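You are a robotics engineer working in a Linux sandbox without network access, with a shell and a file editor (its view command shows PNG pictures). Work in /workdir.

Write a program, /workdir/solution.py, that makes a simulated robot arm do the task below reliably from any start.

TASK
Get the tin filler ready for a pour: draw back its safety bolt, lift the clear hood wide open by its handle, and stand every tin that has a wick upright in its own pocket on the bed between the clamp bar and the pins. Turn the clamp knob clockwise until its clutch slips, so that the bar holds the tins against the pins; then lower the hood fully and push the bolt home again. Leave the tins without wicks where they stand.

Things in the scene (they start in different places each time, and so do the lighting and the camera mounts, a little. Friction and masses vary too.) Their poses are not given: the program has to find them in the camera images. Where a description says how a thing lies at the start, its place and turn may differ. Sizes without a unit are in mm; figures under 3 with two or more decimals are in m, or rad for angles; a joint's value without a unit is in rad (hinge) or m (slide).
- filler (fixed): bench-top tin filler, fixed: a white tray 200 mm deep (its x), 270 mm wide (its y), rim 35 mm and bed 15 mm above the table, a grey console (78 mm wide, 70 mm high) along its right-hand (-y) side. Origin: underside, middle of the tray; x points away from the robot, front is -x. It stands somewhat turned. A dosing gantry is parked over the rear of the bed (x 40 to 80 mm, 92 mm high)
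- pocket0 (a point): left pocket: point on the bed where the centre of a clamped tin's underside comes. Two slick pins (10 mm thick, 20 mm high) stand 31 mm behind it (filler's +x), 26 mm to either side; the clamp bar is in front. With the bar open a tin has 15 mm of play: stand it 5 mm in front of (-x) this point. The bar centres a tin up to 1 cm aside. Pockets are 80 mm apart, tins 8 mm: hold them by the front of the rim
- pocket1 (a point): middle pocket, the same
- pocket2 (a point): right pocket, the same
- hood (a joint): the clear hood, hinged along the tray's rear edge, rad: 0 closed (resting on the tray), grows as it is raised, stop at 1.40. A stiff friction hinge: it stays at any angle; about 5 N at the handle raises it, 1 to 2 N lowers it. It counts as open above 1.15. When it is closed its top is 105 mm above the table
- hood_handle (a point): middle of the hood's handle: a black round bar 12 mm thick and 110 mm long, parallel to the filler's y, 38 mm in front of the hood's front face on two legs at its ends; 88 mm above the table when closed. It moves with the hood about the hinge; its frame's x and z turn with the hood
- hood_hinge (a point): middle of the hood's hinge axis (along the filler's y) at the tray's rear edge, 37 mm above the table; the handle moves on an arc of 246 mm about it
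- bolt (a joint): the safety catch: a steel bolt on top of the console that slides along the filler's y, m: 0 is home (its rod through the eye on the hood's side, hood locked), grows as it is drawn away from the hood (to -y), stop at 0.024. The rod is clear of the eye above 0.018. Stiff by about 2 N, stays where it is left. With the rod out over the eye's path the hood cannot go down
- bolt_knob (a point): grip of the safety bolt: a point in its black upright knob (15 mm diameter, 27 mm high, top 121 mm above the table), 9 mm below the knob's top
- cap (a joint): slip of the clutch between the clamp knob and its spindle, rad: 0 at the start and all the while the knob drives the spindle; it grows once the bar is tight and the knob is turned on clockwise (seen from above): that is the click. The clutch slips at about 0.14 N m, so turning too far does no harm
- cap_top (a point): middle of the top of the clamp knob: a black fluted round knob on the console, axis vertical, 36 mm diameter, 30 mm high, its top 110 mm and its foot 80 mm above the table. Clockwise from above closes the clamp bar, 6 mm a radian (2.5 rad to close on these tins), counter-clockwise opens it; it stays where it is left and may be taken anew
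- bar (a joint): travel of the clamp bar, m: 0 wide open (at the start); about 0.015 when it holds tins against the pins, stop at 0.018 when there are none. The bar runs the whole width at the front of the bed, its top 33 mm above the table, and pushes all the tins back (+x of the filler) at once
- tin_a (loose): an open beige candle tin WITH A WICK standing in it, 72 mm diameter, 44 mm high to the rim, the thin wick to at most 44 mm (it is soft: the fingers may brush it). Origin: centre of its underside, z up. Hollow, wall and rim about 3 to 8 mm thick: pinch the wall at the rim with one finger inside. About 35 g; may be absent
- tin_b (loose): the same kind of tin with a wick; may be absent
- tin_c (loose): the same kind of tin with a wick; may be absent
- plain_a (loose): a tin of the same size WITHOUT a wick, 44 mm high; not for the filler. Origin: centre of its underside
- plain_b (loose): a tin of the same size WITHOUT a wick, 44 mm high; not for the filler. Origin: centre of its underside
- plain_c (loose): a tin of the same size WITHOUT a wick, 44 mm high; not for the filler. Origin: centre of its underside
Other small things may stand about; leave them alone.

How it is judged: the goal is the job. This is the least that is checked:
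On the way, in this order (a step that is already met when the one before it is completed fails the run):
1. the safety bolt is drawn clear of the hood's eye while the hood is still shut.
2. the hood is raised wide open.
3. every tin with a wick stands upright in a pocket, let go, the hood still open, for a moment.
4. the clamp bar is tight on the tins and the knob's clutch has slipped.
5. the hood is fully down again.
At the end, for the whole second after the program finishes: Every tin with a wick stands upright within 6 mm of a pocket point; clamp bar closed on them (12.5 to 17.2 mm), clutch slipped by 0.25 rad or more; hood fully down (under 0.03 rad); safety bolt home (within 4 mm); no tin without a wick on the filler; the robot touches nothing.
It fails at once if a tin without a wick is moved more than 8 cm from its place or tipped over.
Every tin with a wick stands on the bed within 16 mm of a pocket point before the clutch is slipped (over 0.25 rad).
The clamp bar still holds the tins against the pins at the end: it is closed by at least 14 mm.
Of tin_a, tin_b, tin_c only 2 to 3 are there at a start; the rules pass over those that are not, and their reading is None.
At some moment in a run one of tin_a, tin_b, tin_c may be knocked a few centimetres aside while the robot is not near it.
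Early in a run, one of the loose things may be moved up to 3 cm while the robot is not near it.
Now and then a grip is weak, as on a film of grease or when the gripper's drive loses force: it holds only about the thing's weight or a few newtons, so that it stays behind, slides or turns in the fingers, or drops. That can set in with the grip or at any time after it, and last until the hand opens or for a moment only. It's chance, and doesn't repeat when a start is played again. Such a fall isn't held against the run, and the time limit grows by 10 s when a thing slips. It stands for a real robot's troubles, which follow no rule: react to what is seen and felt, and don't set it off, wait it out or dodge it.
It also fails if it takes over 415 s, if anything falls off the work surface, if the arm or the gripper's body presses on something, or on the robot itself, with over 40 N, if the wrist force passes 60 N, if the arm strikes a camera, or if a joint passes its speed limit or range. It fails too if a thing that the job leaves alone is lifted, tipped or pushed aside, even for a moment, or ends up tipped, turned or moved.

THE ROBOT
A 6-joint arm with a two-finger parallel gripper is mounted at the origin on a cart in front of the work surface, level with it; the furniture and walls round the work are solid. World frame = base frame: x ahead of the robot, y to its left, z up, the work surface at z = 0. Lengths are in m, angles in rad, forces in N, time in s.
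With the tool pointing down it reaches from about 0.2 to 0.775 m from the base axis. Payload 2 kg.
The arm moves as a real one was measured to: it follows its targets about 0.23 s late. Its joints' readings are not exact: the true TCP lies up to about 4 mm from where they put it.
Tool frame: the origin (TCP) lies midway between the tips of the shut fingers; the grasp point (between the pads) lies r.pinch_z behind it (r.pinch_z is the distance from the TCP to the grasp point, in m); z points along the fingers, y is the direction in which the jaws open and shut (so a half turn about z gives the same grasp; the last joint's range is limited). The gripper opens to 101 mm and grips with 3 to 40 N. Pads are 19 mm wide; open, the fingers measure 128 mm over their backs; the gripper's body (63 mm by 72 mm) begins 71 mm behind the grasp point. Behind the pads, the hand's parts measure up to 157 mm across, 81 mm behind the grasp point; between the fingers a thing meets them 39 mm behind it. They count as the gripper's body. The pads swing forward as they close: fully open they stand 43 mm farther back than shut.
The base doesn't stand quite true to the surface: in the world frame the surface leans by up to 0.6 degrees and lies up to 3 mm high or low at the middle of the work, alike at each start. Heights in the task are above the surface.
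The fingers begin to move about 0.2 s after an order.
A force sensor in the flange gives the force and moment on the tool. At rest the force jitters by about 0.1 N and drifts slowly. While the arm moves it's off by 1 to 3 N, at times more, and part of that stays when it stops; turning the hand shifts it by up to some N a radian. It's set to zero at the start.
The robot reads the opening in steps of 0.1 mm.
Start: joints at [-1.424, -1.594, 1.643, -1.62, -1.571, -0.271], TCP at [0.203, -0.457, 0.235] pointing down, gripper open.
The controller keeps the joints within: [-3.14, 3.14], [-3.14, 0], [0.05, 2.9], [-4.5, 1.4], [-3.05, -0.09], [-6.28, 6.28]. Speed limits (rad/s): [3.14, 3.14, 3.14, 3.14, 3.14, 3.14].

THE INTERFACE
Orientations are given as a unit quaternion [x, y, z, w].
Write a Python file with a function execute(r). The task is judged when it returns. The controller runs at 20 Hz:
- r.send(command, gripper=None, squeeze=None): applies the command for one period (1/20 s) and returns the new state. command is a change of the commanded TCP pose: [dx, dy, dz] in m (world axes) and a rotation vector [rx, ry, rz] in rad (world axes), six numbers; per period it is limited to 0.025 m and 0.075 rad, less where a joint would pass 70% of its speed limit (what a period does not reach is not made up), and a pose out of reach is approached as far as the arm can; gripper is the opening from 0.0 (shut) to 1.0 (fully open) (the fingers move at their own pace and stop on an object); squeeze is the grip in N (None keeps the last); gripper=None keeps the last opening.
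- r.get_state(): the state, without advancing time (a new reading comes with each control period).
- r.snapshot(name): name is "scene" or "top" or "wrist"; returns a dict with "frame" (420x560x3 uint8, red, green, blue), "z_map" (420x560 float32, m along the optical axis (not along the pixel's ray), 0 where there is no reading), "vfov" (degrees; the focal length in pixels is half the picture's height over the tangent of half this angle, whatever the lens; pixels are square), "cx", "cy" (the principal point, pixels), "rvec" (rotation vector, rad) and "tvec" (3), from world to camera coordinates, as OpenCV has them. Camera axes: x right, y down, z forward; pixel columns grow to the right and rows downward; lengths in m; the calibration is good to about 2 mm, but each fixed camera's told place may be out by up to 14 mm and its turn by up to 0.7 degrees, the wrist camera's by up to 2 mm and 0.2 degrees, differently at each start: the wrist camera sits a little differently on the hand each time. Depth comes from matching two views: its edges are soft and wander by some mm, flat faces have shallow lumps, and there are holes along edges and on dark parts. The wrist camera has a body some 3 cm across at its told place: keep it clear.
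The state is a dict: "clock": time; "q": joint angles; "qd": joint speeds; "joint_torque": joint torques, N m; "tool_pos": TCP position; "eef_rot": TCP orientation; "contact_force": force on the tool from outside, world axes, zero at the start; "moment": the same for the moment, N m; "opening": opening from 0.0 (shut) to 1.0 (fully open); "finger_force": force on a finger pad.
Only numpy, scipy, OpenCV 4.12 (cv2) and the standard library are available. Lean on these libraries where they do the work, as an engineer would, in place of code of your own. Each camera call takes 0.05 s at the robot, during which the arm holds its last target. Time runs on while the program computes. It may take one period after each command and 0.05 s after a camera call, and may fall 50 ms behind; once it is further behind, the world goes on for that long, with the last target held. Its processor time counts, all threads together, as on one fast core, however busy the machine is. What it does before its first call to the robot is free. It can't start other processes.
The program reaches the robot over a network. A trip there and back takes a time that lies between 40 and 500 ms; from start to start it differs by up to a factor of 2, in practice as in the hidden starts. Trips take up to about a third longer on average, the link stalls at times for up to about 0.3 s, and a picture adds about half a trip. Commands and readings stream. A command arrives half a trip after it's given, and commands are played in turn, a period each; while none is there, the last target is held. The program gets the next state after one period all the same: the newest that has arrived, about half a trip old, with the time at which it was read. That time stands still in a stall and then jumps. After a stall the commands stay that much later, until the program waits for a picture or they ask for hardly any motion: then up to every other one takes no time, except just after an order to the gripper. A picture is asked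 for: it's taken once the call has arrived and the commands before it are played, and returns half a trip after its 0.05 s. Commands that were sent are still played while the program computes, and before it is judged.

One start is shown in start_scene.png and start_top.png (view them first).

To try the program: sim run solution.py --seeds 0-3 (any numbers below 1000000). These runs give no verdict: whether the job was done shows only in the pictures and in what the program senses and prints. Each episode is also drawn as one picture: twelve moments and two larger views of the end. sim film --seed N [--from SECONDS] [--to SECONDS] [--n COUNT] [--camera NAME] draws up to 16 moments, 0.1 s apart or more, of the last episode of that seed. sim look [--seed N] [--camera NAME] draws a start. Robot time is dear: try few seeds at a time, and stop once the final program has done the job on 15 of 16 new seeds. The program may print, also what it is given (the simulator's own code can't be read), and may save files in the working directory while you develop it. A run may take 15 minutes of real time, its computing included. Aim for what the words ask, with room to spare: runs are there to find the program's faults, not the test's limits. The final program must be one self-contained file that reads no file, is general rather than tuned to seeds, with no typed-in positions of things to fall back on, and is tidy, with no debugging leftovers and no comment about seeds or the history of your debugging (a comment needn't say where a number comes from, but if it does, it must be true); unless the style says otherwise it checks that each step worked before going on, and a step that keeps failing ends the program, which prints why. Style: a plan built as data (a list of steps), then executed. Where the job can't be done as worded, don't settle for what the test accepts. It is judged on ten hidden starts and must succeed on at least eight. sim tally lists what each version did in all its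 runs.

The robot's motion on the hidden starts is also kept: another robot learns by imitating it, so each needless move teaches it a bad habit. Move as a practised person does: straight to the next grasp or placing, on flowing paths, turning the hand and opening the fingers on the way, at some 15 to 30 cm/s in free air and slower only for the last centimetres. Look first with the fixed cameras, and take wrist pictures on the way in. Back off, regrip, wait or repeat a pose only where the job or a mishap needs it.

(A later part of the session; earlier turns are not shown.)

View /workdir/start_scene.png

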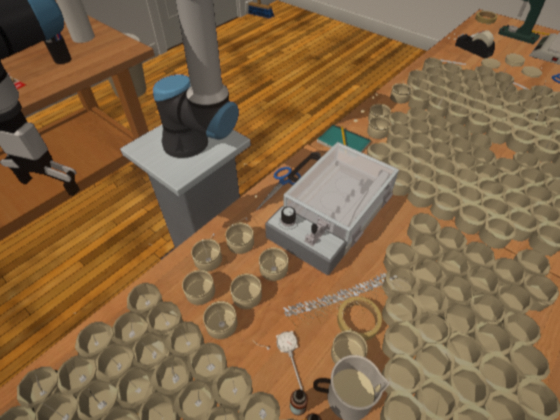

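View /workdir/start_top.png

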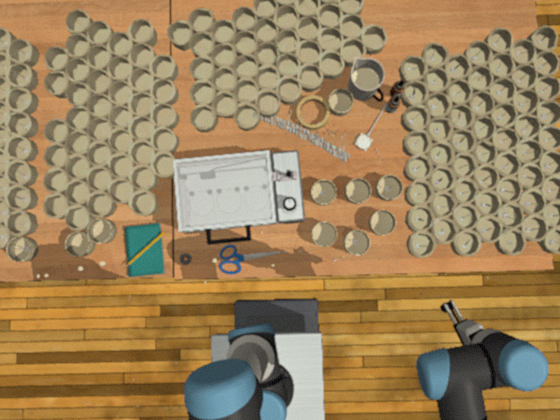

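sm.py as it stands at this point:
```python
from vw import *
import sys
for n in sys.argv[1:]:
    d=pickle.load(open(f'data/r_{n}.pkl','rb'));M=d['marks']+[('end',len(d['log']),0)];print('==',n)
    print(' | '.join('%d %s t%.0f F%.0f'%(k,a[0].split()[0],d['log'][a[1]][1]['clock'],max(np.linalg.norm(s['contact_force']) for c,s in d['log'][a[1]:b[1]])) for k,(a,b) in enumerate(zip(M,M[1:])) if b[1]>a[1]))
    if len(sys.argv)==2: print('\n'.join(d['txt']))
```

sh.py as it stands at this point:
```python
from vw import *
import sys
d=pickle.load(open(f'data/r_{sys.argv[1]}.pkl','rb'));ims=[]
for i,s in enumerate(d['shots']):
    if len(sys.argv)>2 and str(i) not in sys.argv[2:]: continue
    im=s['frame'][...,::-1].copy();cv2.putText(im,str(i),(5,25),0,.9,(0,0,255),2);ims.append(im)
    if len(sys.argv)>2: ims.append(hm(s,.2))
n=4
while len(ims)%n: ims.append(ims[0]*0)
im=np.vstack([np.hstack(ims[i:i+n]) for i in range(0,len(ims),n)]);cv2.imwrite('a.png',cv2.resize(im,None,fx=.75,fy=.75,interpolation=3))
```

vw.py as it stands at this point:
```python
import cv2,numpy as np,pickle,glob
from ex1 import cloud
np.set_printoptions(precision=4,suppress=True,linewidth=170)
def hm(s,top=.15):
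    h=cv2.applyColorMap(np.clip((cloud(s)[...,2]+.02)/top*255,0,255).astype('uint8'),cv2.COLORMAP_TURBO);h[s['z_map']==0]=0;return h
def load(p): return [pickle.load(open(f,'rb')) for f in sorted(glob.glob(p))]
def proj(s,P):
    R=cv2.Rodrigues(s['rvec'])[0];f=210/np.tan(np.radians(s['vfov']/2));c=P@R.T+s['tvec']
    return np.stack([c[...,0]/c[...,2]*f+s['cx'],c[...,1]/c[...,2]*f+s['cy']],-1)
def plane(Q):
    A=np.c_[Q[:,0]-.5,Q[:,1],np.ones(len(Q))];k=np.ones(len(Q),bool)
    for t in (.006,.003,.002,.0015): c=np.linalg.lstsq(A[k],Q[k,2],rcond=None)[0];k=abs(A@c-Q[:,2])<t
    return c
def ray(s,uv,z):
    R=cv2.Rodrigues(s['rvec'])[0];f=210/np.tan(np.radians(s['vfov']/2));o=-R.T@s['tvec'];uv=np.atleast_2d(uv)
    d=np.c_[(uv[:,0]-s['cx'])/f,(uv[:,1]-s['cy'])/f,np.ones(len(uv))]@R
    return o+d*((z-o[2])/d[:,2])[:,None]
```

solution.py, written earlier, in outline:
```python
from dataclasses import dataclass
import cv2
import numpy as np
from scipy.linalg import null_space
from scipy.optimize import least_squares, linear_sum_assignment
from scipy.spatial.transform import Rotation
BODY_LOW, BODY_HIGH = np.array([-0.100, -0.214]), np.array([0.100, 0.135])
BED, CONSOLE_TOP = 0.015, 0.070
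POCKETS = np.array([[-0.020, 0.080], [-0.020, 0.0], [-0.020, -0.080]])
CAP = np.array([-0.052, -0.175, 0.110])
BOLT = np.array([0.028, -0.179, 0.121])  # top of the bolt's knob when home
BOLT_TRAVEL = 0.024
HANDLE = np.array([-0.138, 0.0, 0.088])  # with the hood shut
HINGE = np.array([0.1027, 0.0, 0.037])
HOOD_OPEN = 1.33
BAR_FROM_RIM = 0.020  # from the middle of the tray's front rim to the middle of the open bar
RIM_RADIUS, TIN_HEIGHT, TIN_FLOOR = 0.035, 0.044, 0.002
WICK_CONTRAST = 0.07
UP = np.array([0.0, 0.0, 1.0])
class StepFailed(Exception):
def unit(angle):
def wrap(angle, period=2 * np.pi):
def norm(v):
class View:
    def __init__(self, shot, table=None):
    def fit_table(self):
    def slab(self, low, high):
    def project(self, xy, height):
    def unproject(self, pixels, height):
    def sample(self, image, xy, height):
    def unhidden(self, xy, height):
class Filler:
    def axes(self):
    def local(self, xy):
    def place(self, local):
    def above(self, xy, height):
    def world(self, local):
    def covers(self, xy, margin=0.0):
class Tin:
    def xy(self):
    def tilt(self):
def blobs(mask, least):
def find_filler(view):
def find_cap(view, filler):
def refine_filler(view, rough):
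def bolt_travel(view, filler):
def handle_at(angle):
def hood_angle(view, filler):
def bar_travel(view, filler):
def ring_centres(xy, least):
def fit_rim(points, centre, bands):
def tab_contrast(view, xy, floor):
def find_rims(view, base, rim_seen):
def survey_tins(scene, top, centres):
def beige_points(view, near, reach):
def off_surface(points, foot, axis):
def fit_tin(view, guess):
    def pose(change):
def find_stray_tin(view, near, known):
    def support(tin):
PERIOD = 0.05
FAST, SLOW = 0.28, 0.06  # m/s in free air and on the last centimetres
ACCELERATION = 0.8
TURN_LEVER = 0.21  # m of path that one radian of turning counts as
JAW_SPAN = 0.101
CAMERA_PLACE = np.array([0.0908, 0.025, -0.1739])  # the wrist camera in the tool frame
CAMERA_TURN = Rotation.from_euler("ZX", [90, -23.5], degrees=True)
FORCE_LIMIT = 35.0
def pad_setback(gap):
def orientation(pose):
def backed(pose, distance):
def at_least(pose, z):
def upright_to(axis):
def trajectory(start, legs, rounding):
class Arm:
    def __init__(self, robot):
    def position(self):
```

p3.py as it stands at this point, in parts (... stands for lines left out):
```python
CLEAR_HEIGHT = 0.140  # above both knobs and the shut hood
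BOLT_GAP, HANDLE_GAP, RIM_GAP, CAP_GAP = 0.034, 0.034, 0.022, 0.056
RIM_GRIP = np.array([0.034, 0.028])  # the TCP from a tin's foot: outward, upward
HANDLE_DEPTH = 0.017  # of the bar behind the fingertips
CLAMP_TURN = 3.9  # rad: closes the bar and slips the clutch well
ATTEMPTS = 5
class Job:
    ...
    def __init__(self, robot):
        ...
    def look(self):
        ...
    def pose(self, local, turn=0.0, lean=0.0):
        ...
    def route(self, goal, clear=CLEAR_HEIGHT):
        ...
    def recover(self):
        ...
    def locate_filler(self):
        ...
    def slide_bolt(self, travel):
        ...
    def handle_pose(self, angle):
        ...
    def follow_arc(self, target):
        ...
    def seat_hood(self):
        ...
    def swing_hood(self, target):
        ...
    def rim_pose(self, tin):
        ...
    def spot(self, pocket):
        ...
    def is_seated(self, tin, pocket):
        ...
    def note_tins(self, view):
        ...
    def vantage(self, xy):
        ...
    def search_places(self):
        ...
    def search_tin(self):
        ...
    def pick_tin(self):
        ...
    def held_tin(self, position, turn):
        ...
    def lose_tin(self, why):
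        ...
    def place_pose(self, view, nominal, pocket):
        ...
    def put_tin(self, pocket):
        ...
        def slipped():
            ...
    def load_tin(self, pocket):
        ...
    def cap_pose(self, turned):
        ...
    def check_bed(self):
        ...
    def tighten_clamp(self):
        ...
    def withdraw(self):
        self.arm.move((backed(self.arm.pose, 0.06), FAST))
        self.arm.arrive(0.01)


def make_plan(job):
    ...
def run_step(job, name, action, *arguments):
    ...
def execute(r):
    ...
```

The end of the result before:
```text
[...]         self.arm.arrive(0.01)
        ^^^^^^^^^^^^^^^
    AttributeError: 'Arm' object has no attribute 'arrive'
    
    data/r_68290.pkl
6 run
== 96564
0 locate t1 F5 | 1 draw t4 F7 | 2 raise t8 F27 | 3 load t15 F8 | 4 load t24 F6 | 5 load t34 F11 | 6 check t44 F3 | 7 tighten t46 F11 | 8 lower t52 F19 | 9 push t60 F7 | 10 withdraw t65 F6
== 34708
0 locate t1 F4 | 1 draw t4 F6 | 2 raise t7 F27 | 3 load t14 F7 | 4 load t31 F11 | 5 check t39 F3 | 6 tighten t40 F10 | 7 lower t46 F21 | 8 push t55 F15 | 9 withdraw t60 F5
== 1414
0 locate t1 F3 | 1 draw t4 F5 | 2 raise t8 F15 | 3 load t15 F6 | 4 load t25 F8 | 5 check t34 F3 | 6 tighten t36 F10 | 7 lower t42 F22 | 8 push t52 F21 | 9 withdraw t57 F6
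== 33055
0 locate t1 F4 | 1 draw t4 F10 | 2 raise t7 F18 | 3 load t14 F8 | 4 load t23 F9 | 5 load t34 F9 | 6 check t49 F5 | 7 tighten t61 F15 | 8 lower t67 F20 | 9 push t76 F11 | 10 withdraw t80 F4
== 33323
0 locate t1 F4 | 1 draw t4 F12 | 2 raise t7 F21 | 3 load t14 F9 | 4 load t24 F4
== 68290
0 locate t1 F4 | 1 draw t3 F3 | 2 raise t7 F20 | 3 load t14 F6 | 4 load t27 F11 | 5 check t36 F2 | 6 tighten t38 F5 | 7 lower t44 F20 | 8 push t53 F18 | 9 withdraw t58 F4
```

```bash
cd /workdir; sed -i 's/self.arm.arrive(0.01)/self.arm.wait(0.3)/' p3.py; python3 sm.py 33323; python3 sm.py 33055; python3 sm.py 34708|head -12; python3 sm.py 68290 | head -12; python3 sh.py 33055; cp a.png b.png; python3 sh.py 33323
```

View /workdir/a.png

View /workdir/b.png

```text
== 33323
0 locate t1 F4 | 1 draw t4 F12 | 2 raise t7 F21 | 3 load t14 F9 | 4 load t24 F4
1 survey_tins [(array([ 0.556, -0.317]), True), (array([ 0.459, -0.349]), True), (array([ 0.495, -0.224]), False), (array([ 0.605, -0.172]), False), (array([ 0.39 , -0.278]), False), (array([0.479, 0.464]), False), (array([0.442, 0.524]), False)]
3 bolt_travel 0.0255
4 hood_angle 1.312
5 fit_tin (array([ 0.5437, -0.3152, -0.0011]), 0.012, True)
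6 fit_tin (array([0.5297, 0.1258, 0.0896]), 0.036, True)
7 fit_tin (array([0.5311, 0.1276, 0.0144]), 0.009, True)
8 fit_tin None
9 fit_tin (array([ 0.383 , -0.3039,  0.2154]), 0.297, False)
9 fit_tin (array([ 0.4386, -0.3023,  0.2545]), 2.935, False)
9 fit_tin (array([ 0.3825, -0.3039,  0.2157]), 0.312, False)
9 fit_tin (array([ 0.3949, -0.3039,  0.2549]), 2.866, False)
10 fit_tin None
11 fit_tin (array([ 0.3347, -0.3291,  0.2509]), 0.373, True)
11 fit_tin (array([ 0.4847, -0.2196, -0.0006]), 0.031, False)
11 fit_tin (array([ 0.4851, -0.2192, -0.0007]), 0.008, False)
11 fit_tin (array([ 0.4851, -0.2191, -0.0008]), 0.006, False)
13 fit_tin (array([ 0.3634, -0.2301,  0.2725]), 2.905, False)
13 fit_tin (array([ 0.353 , -0.23  ,  0.2338]), 0.312, False)
13 fit_tin None
13 fit_tin (array([ 0.4846, -0.219 , -0.0005]), 0.022, False)
14 fit_tin (array([ 0.4521, -0.0884,  0.2728]), 2.826, True)
14 fit_tin None
14 fit_tin (array([ 0.4397, -0.0889,  0.2332]), 0.292, False)
14 fit_tin (array([ 0.4521, -0.0884,  0.2731]), 2.833, True)
== 33055
0 locate t1 F4 | 1 draw t4 F10 | 2 raise t7 F18 | 3 load t14 F8 | 4 load t23 F9 | 5 load t34 F9 | 6 check t49 F5 | 7 tighten t61 F15 | 8 lower t67 F20 | 9 push t76 F11 | 10 withdraw t80 F4
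1 survey_tins [(array([ 0.596, -0.352]), True), (array([ 0.424, -0.352]), True), (array([ 0.542, -0.265]), False), (array([ 0.43 , -0.223]), False), (array([ 0.402, -0.132]), False), (array([0.458, 0.474]), False), (array([ 0.557, -0.161]), True), (array([0.425, 0.535]), False)]
3 bolt_travel 0.0259
4 hood_angle 1.316
5 fit_tin (array([ 0.5646, -0.1714, -0.0011]), 0.009, True)
6 fit_tin (array([0.5428, 0.2008, 0.0945]), 0.012, True)
7 fit_tin (array([0.5433, 0.205 , 0.0133]), 0.002, True)
8 fit_tin (array([ 0.6054, -0.3592, -0.0012]), 0.008, True)
9 fit_tin (array([0.5358, 0.1219, 0.0946]), 0.012, True)
10 fit_tin (array([0.5373, 0.1255, 0.0135]), 0.019, True)
11 fit_tin (array([ 0.432 , -0.3633, -0.0005]), 0.008, True)
12 fit_tin (array([ 0.4308, -0.3652, -0.0001]), 0.004, True)
13 fit_tin (array([ 0.4305, -0.3656, -0.0004]), 0.006, True)
14 fit_tin (array([0.5294, 0.0436, 0.0944]), 0.012, True)
15 fit_tin (array([0.5317, 0.0492, 0.0139]), 0.013, True)
16 fit_tin (array([0.5302, 0.1334, 0.0149]), 0.031, True)
17 fit_tin (array([0.5292, 0.1359, 0.014 ]), 0.008, True)
17 fit_tin (array([0.5295, 0.1358, 0.0141]), 0.002, True)
17 fit_tin (array([0.5292, 0.1359, 0.014 ]), 0.008, True)
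17 fit_tin (array([0.5292, 0.1359, 0.014 ]), 0.008, True)
18 fit_tin (array([0.5296, 0.1357, 0.0139]), 0.009, True)
19 fit_tin (array([0.5362, 0.1238, 0.0941]), 0.008, True)
20 fit_tin (array([0.5371, 0.1261, 0.0136]), 0.013, True)
21 fit_tin (array([0.5369, 0.1245, 0.0146]), 0.046, True)
21 fit_tin (array([0.5326, 0.0487, 0.0146]), 0.015, True)
22 bar_travel 0.0135
23 hood_angle -0.008
24 bolt_travel -0.0004
== 34708
0 locate t1 F4 | 1 draw t4 F6 | 2 raise t7 F27 | 3 load t14 F7 | 4 load t31 F11 | 5 check t39 F3 | 6 tighten t40 F10 | 7 lower t46 F21 | 8 push t55 F15 | 9 withdraw t60 F5
1 survey_tins [(array([ 0.567, -0.362]), False), (array([ 0.458, -0.318]), False), (array([ 0.555, -0.281]), False), (array([ 0.503, -0.166]), True), (array([ 0.422, -0.182]), True), (array([0.459, 0.458]), False)]
3 bolt_travel 0.0258
4 hood_angle 1.32
5 fit_tin (array([ 0.5025, -0.1615, -0.0006]), 0.003, True)
6 fit_tin (array([ 0.5019, -0.1629, -0.0004]), 0.016, True)
7 fit_tin (array([ 0.5052, -0.1645, -0.0007]), 0.012, True)
8 fit_tin (array([0.5401, 0.1165, 0.095 ]), 0.013, True)
9 fit_tin (array([0.5423, 0.12  , 0.0146]), 0.007, True)
10 fit_tin (array([ 0.4216, -0.1781, -0.0001]), 0.002, True)
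11 fit_tin (array([0.5332, 0.0367, 0.0954]), 0.003, True)
== 68290
0 locate t1 F4 | 1 draw t3 F3 | 2 raise t7 F20 | 3 load t14 F6 | 4 load t27 F11 | 5 check t36 F2 | 6 tighten t38 F5 | 7 lower t44 F20 | 8 push t53 F18 | 9 withdraw t58 F4
1 survey_tins [(array([ 0.539, -0.264]), False), (array([ 0.424, -0.303]), True), (array([ 0.561, -0.349]), False), (array([ 0.545, -0.174]), True), (array([ 0.43 , -0.171]), False), (array([0.455, 0.473]), False), (array([0.418, 0.536]), False)]
3 bolt_travel 0.0258
4 hood_angle 1.316
5 fit_tin (array([ 0.5525, -0.1818, -0.0009]), 0.007, True)
6 fit_tin (array([ 0.5495, -0.1845, -0.0007]), 0.006, True)
7 fit_tin (array([ 0.5496, -0.185 , -0.0011]), 0.009, True)
8 fit_tin (array([0.5416, 0.0884, 0.0945]), 0.019, True)
9 fit_tin (array([0.5444, 0.0913, 0.0149]), 0.013, True)
10 fit_tin (array([ 0.4315, -0.3114, -0.0009]), 0.011, True)
11 fit_tin (array([0.5439, 0.0091, 0.0954]), 0.014, True)
```

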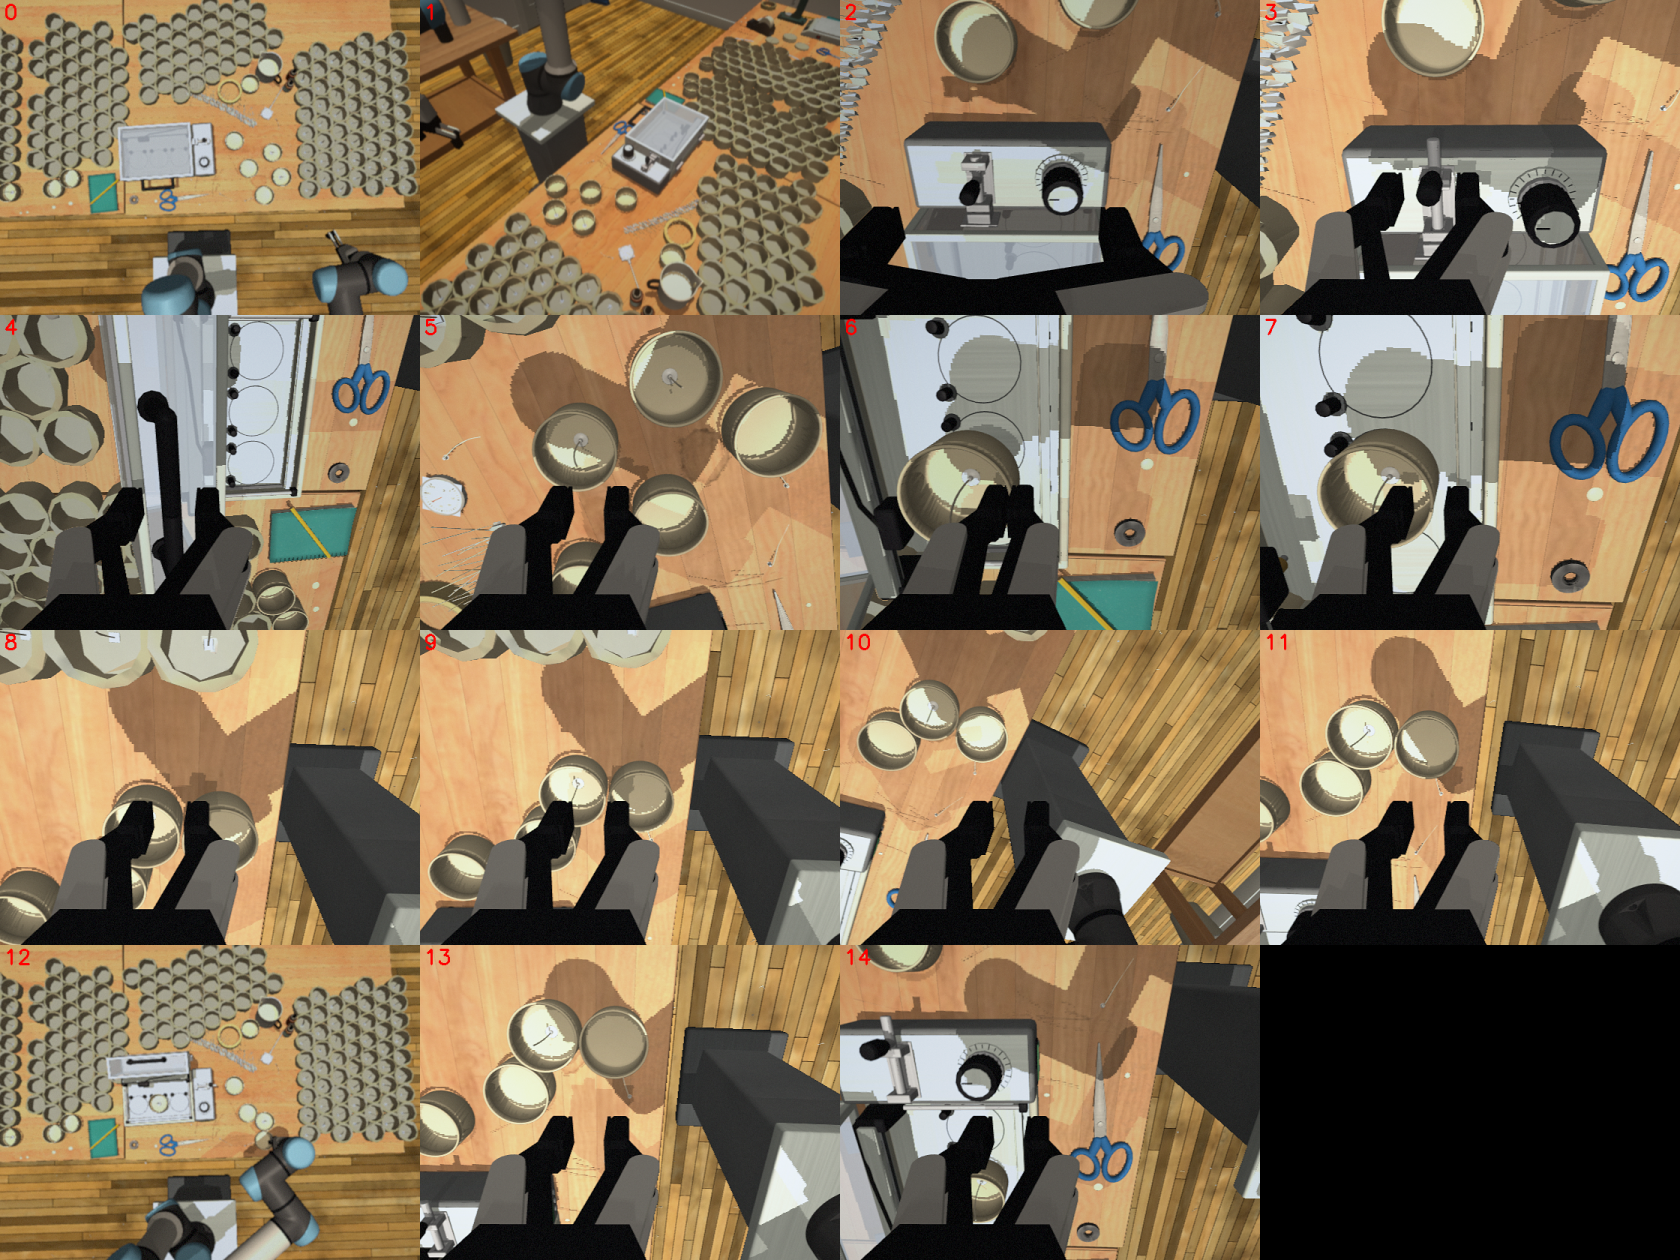

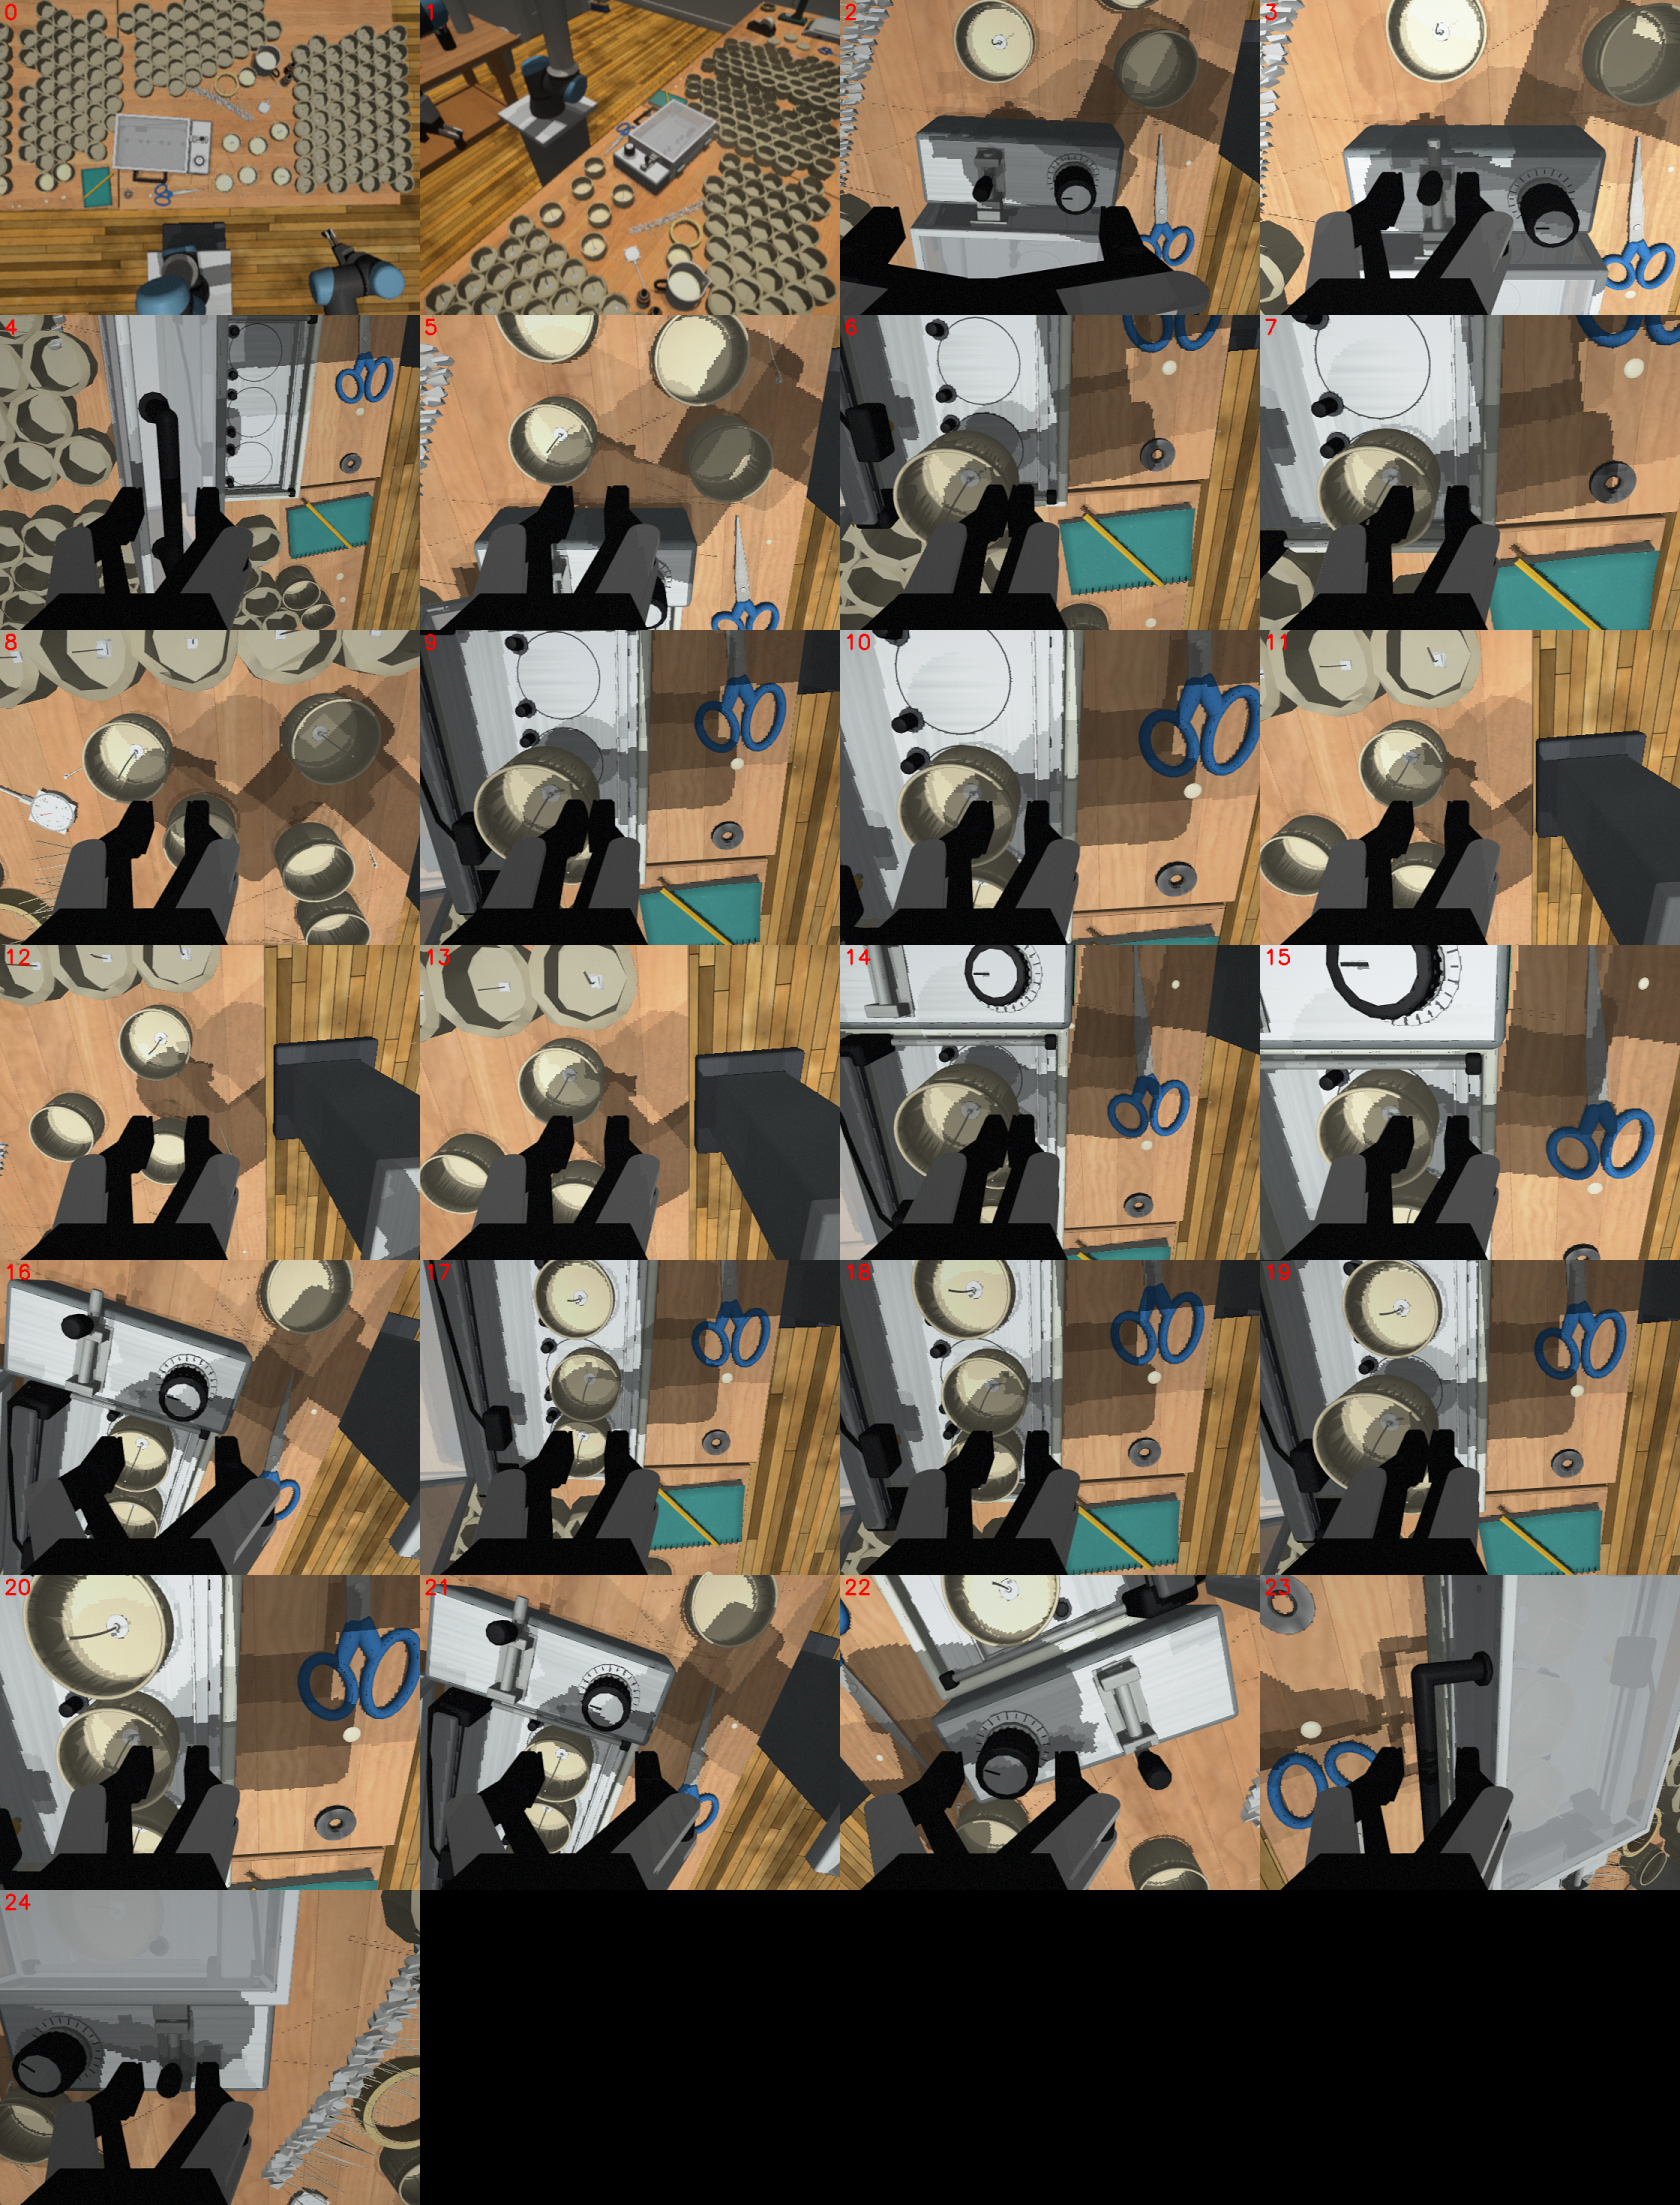

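```bash
cd /workdir; cat p1.py p2.py p3.py > solution.py; cat > t4.py <<'E'
from vw import *
from solution import *
for fn in sorted(glob.glob('data/r_*')):
    d=pickle.load(open(fn,'rb'));S=d['shots'];w=View(S[2]);f=refine_filler(w,find_filler(View(S[0])))
    print(fn);o=[];tb=[];wb=[];held=[]
    for i,s in enumerate(S):
        if s['name']!='wrist':continue
        w=View(s,f.table);c=np.float32(w.rgb);bl=2*c[...,2]/(c[...,0]+c[...,1]+1)
        L=f.local(w.points)
        m=(abs(w.height-.0145)<.001)&(abs(L[...,0]+.02)<.05)&(abs(L[...,1])<.11)
        if m.sum()>3000: wb.append(np.percentile(bl[m],15))
        for xy in find_rims(w,0,.041)[0]:
            r=norm(w.points[...,:2]-xy);n=((r<.024)&(w.height>.012)&(w.height<.045)).sum()
            o.append('%d:%.2f/%d'%(i,tab_contrast(w,xy,.004),n))
            tb.append(np.percentile(bl[(r<.034)&(w.height<.045)&(w.height>-.01)],80))
        turn=Rotation.from_matrix(w.rot.T)*CAMERA_TURN.inv();p=w.eye-turn.apply(CAMERA_PLACE)
        g=p+turn.apply([0,-.034,.028]);t=fit_tin(w,Tin(g-f.above(g,0)*UP,UP))
        if t and f.covers(p): held.append((i,(turn.inv().apply(f.above(t.foot,t.foot[2])-g)*1e3).round(1).tolist(),(f.local(t.xy)*1e3).round(0).tolist()))
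    print('  ',' '.join(o));print('   white',np.round(wb,2),'tin',np.percentile(tb,[0,50,100]).round(2));print('  ',held)
E
python3 t4.py
```

```text
data/r_1414.pkl
   2:0.02/0 2:0.02/0 2:0.00/0 3:0.01/0 3:0.00/0 3:0.00/41 4:0.01/63 4:0.00/31 4:0.01/56 4:0.00/44 4:0.01/61 4:0.00/36 4:0.01/1224 4:0.00/24 4:0.00/25 4:0.04/237 4:0.00/1814 4:0.00/47 4:0.04/60 5:0.18/113 5:0.12/83 5:0.02/0 5:0.00/83 5:0.00/63 6:0.00/3699 6:0.00/2 8:0.18/107 8:0.00/43 8:0.00/59 9:0.00/0 10:0.00/0 11:0.02/0 12:0.00/90 14:0.00/51 14:0.00/54
   white [1.01 1.01 1.01 1.01 0.85 0.9 ] tin [0.83 0.86 1.03]
   [(6, [1.6, 2.0, 0.7], [-26.0, -4.0]), (7, [1.7, 2.5, 1.7], [-25.0, 0.0]), (9, [0.2, 2.9, 0.9], [-29.0, -83.0]), (10, [0.5, 3.6, 1.9], [-26.0, -80.0])]
data/r_33055.pkl
   2:0.01/0 2:0.20/38 3:0.01/20 3:0.08/64 3:0.00/29 4:0.01/64 4:0.00/33 4:0.00/42 4:0.00/65 4:0.01/75 4:0.00/77 4:0.00/51 4:0.01/1174 4:0.02/1941 4:0.01/64 4:0.00/0 5:0.01/22 5:0.19/68 5:0.01/0 5:0.05/0 6:0.00/118 6:0.00/53 7:0.00/107 8:0.00/49 8:0.17/88 8:0.19/83 8:0.00/56 8:0.00/31 9:0.00/3647 11:0.00/75 11:0.17/93 11:0.00/18 12:0.00/40 12:0.18/55 12:0.01/70 13:0.00/50 13:0.17/112 15:0.00/0 16:0.01/0 17:0.00/11 21:0.01/0 22:0.00/52 24:0.00/53
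   white [1.01 1.01 0.83 1.01 0.99 1.   0.82 0.83 0.82 0.83 0.82 0.89] tin [0.71 0.85 1.02]
   [(6, [2.0, 1.6, 1.3], [-26.0, 75.0]), (7, [2.8, 2.6, 3.0], [-26.0, 79.0]), (9, [1.2, 2.3, 1.0], [-26.0, -4.0]), (10, [1.6, 2.4, 2.5], [-25.0, 0.0]), (14, [-0.2, 1.6, 1.2], [-26.0, -82.0]), (15, [-3.5, 1.4, 2.2], [-25.0, -76.0]), (19, [2.4, 1.4, 1.2], [-26.0, -2.0]), (20, [1.9, 1.9, 2.7], [-26.0, 1.0])]
data/r_33323.pkl
   2:0.01/0 2:0.00/0 3:0.02/0 3:0.00/15 4:0.00/35 4:0.01/71 4:0.01/55 4:0.00/37 4:0.01/68 4:0.02/37 4:0.00/67 4:0.01/1254 4:0.00/0 4:0.01/1888 5:0.00/29 5:0.16/54 5:0.16/60 5:0.05/51 8:0.00/65 8:0.01/51 8:0.00/87 9:0.00/34 9:0.17/61 9:0.01/40 9:0.00/9 10:0.22/21 10:0.01/11 10:0.02/0 11:0.01/28 11:0.15/62 11:0.01/0 11:0.03/16 11:0.00/23 13:0.01/29 13:0.12/82 13:0.01/0 13:0.00/40 14:0.00/2 14:0.00/1046
   white [1.04 0.93 0.93 0.96] tin [0.73 0.84 1.09]
   [(6, [0.1, 1.4, 6.4], [-26.0, -4.0]), (7, [1.4, 0.7, 7.2], [-24.0, -1.0])]
data/r_34708.pkl
   2:0.17/17 2:0.22/102 3:0.14/71 3:0.14/211 4:0.01/62 4:0.00/36 4:0.00/76 4:0.00/38 4:0.01/54 4:0.00/43 4:0.00/48 4:0.01/67 4:0.01/56 4:0.00/30 4:0.01/1174 4:0.03/39 4:0.01/2000 4:0.00/0 5:0.13/52 5:0.14/87 5:0.00/63 6:0.10/29 6:0.15/27 7:0.01/17 7:0.16/103 7:0.01/0 7:0.00/50 8:0.00/3717 8:0.00/75 10:0.12/86 11:0.00/2560 11:0.00/0 12:0.00/0 14:0.00/63 14:0.00/0
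   white [0.97 0.99 1.   0.99 0.97] tin [0.77 0.91 1.05]
   [(8, [2.1, 2.7, 1.1], [-27.0, -4.0]), (9, [2.5, 3.1, 1.6], [-25.0, -0.0]), (11, [1.3, 2.8, 1.0], [-28.0, -84.0]), (12, [2.2, 2.9, 1.3], [-25.0, -81.0])]
data/r_40928.pkl
   2:0.14/34 2:0.17/42 3:0.04/31 3:0.16/132 3:0.00/15 3:0.01/40 4:0.01/67 4:0.00/40 4:0.01/68 4:0.01/1221 4:0.01/66 4:0.00/44 4:0.01/1869 4:0.05/89 5:0.02/18 5:0.00/156 5:0.17/78 5:0.01/30 5:0.00/0 5:0.01/54 5:0.00/24 6:0.00/116 6:0.00/327 7:0.00/74 8:0.17/101 8:0.17/57 8:0.01/0 8:0.01/9 9:0.00/3912 9:0.00/15 11:0.17/100 11:0.01/0 11:0.00/57 15:0.00/69 15:0.00/0 15:0.00/0
   white [0.99 0.99 0.99 0.99 0.99 0.98] tin [0.69 0.84 1.02]
   [(6, [0.3, 2.3, 0.5], [-27.0, 78.0]), (7, [0.5, 2.6, 0.4], [-27.0, 80.0]), (9, [0.5, 2.9, 0.9], [-27.0, -3.0]), (10, [0.9, 2.5, 0.3], [-27.0, -1.0]), (12, [1.4, 2.4, 0.7], [-28.0, -83.0]), (13, [1.4, 2.3, 0.4], [-27.0, -81.0])]
data/r_45529.pkl
   2:0.01/0 2:0.18/60 3:0.02/0 3:0.17/124 3:0.00/37 4:0.01/84 4:0.00/34 4:0.00/32 4:0.02/75 4:0.00/56 4:0.01/48 4:0.05/251 4:0.01/1238 4:0.00/48 4:0.00/23 4:0.01/1764 5:0.16/74 5:0.00/58 5:0.00/11 6:0.00/0 8:0.17/95 8:0.00/32 12:0.00/52 12:0.00/73 14:0.00/36
   white [1.   0.99 0.99 1.   0.84] tin [0.82 0.83 1.01]
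   [(6, [0.6, 2.4, 1.3], [-27.0, -3.0]), (7, [1.1, 2.0, 0.6], [-27.0, -1.0]), (9, [-2.5, 2.2, 1.0], [-27.0, -79.0]), (10, [-2.2, 2.1, 0.8], [-27.0, -78.0])]
data/r_68290.pkl
   2:0.01/0 2:0.13/40 3:0.11/73 3:0.01/35 3:0.00/94 4:0.01/41 4:0.00/43 4:0.01/62 4:0.01/55 4:0.01/1160 4:0.00/14 4:0.01/1887 4:0.00/13 4:0.00/41 5:0.01/0 5:0.16/86 5:0.02/0 6:0.01/0 6:0.13/41 6:0.03/0 7:0.01/21 7:0.18/79 7:0.02/0 7:0.19/127 8:0.00/3717 10:0.15/112 10:0.00/51 10:0.00/32 11:0.00/0 13:0.00/0 14:0.00/42 16:0.00/70
   white [0.97 0.98 0.98 0.97] tin [0.82 0.86 0.99]
   [(8, [0.4, 3.5, 1.4], [-28.0, -3.0]), (9, [0.3, 3.6, 1.4], [-25.0, 0.0]), (11, [-0.5, 3.1, 0.5], [-29.0, -82.0]), (12, [0.1, 3.1, 0.7], [-25.0, -80.0])]
data/r_86570.pkl
   2:0.03/0 3:0.01/0 5:0.01/56 5:0.00/39 5:0.00/63 5:0.00/30 5:0.01/59 5:0.01/1102 5:0.05/300 5:0.00/41 5:0.01/54 5:0.00/75 5:0.01/1897 6:0.01/0 6:0.17/121 6:0.01/22 6:0.17/95 7:0.00/178 9:0.17/114 9:0.01/32 15:0.01/1 16:0.00/71 17:0.01/81 17:0.00/0 18:0.01/48 18:0.01/0 18:0.04/93 18:0.01/1363 20:0.01/52
   white [1.   0.99 0.99 0.99 0.85] tin [0.84 0.85 1.06]
   [(7, [0.0, 3.0, 2.7], [-27.0, -2.0]), (8, [-0.2, 2.0, 0.9], [-27.0, 0.0]), (10, [0.9, 2.6, 0.9], [-27.0, -83.0]), (11, [0.7, 2.8, 1.0], [-28.0, -81.0])]
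data/r_87040.pkl
   2:0.00/0 2:0.00/0 3:0.01/0 4:0.00/36 4:0.00/57 4:0.00/40 4:0.01/70 4:0.01/59 4:0.01/1019 4:0.01/1646 4:0.00/33 5:0.01/25 5:0.17/91 5:0.01/61 5:0.01/51 5:0.16/101 6:0.00/2 8:0.00/56 8:0.01/52 8:0.16/84 8:0.00/45 11:0.00/6 12:0.01/68 14:0.00/138 14:0.00/19
   white [0.93 0.93 0.93] tin [0.78 0.79 0.94]
   [(6, [-0.1, 0.9, 0.4], [-26.0, -2.0]), (7, [0.1, 1.1, 0.4], [-26.0, 0.0]), (9, [0.9, -0.1, 0.2], [-25.0, -83.0]), (10, [0.9, 0.5, 0.3], [-25.0, -81.0])]
data/r_96564.pkl
   2:0.14/19 2:0.01/0 3:0.15/29 3:0.01/2 4:0.01/68 4:0.00/31 4:0.00/63 4:0.00/65 4:0.00/39 4:0.01/62 4:0.00/43 4:0.01/54 4:0.00/42 4:0.03/1818 4:0.00/55 4:0.01/1091 4:0.01/331 4:0.02/9 4:0.00/53 4:0.00/13 5:0.01/0 5:0.17/116 5:0.22/123 5:0.00/0 6:0.00/32 6:0.00/99 8:0.01/16 8:0.01/0 8:0.01/25 8:0.21/87 9:0.00/3674 11:0.19/103 11:0.00/41 14:0.01/0 15:0.00/0 15:0.02/41 17:0.00/24
   white [1.   1.   1.   1.   1.01 0.99 0.97] tin [0.7  0.88 1.05]
   [(6, [-0.1, 2.4, 0.8], [-26.0, 78.0]), (7, [-0.1, 3.0, 1.8], [-26.0, 80.0]), (9, [-0.6, 1.8, 0.7], [-26.0, -2.0]), (10, [-0.3, 1.7, 1.2], [-25.0, 0.0]), (12, [-1.0, 1.7, 0.4], [-27.0, -81.0]), (13, [-0.4, 2.2, 0.7], [-25.0, -80.0])]
```

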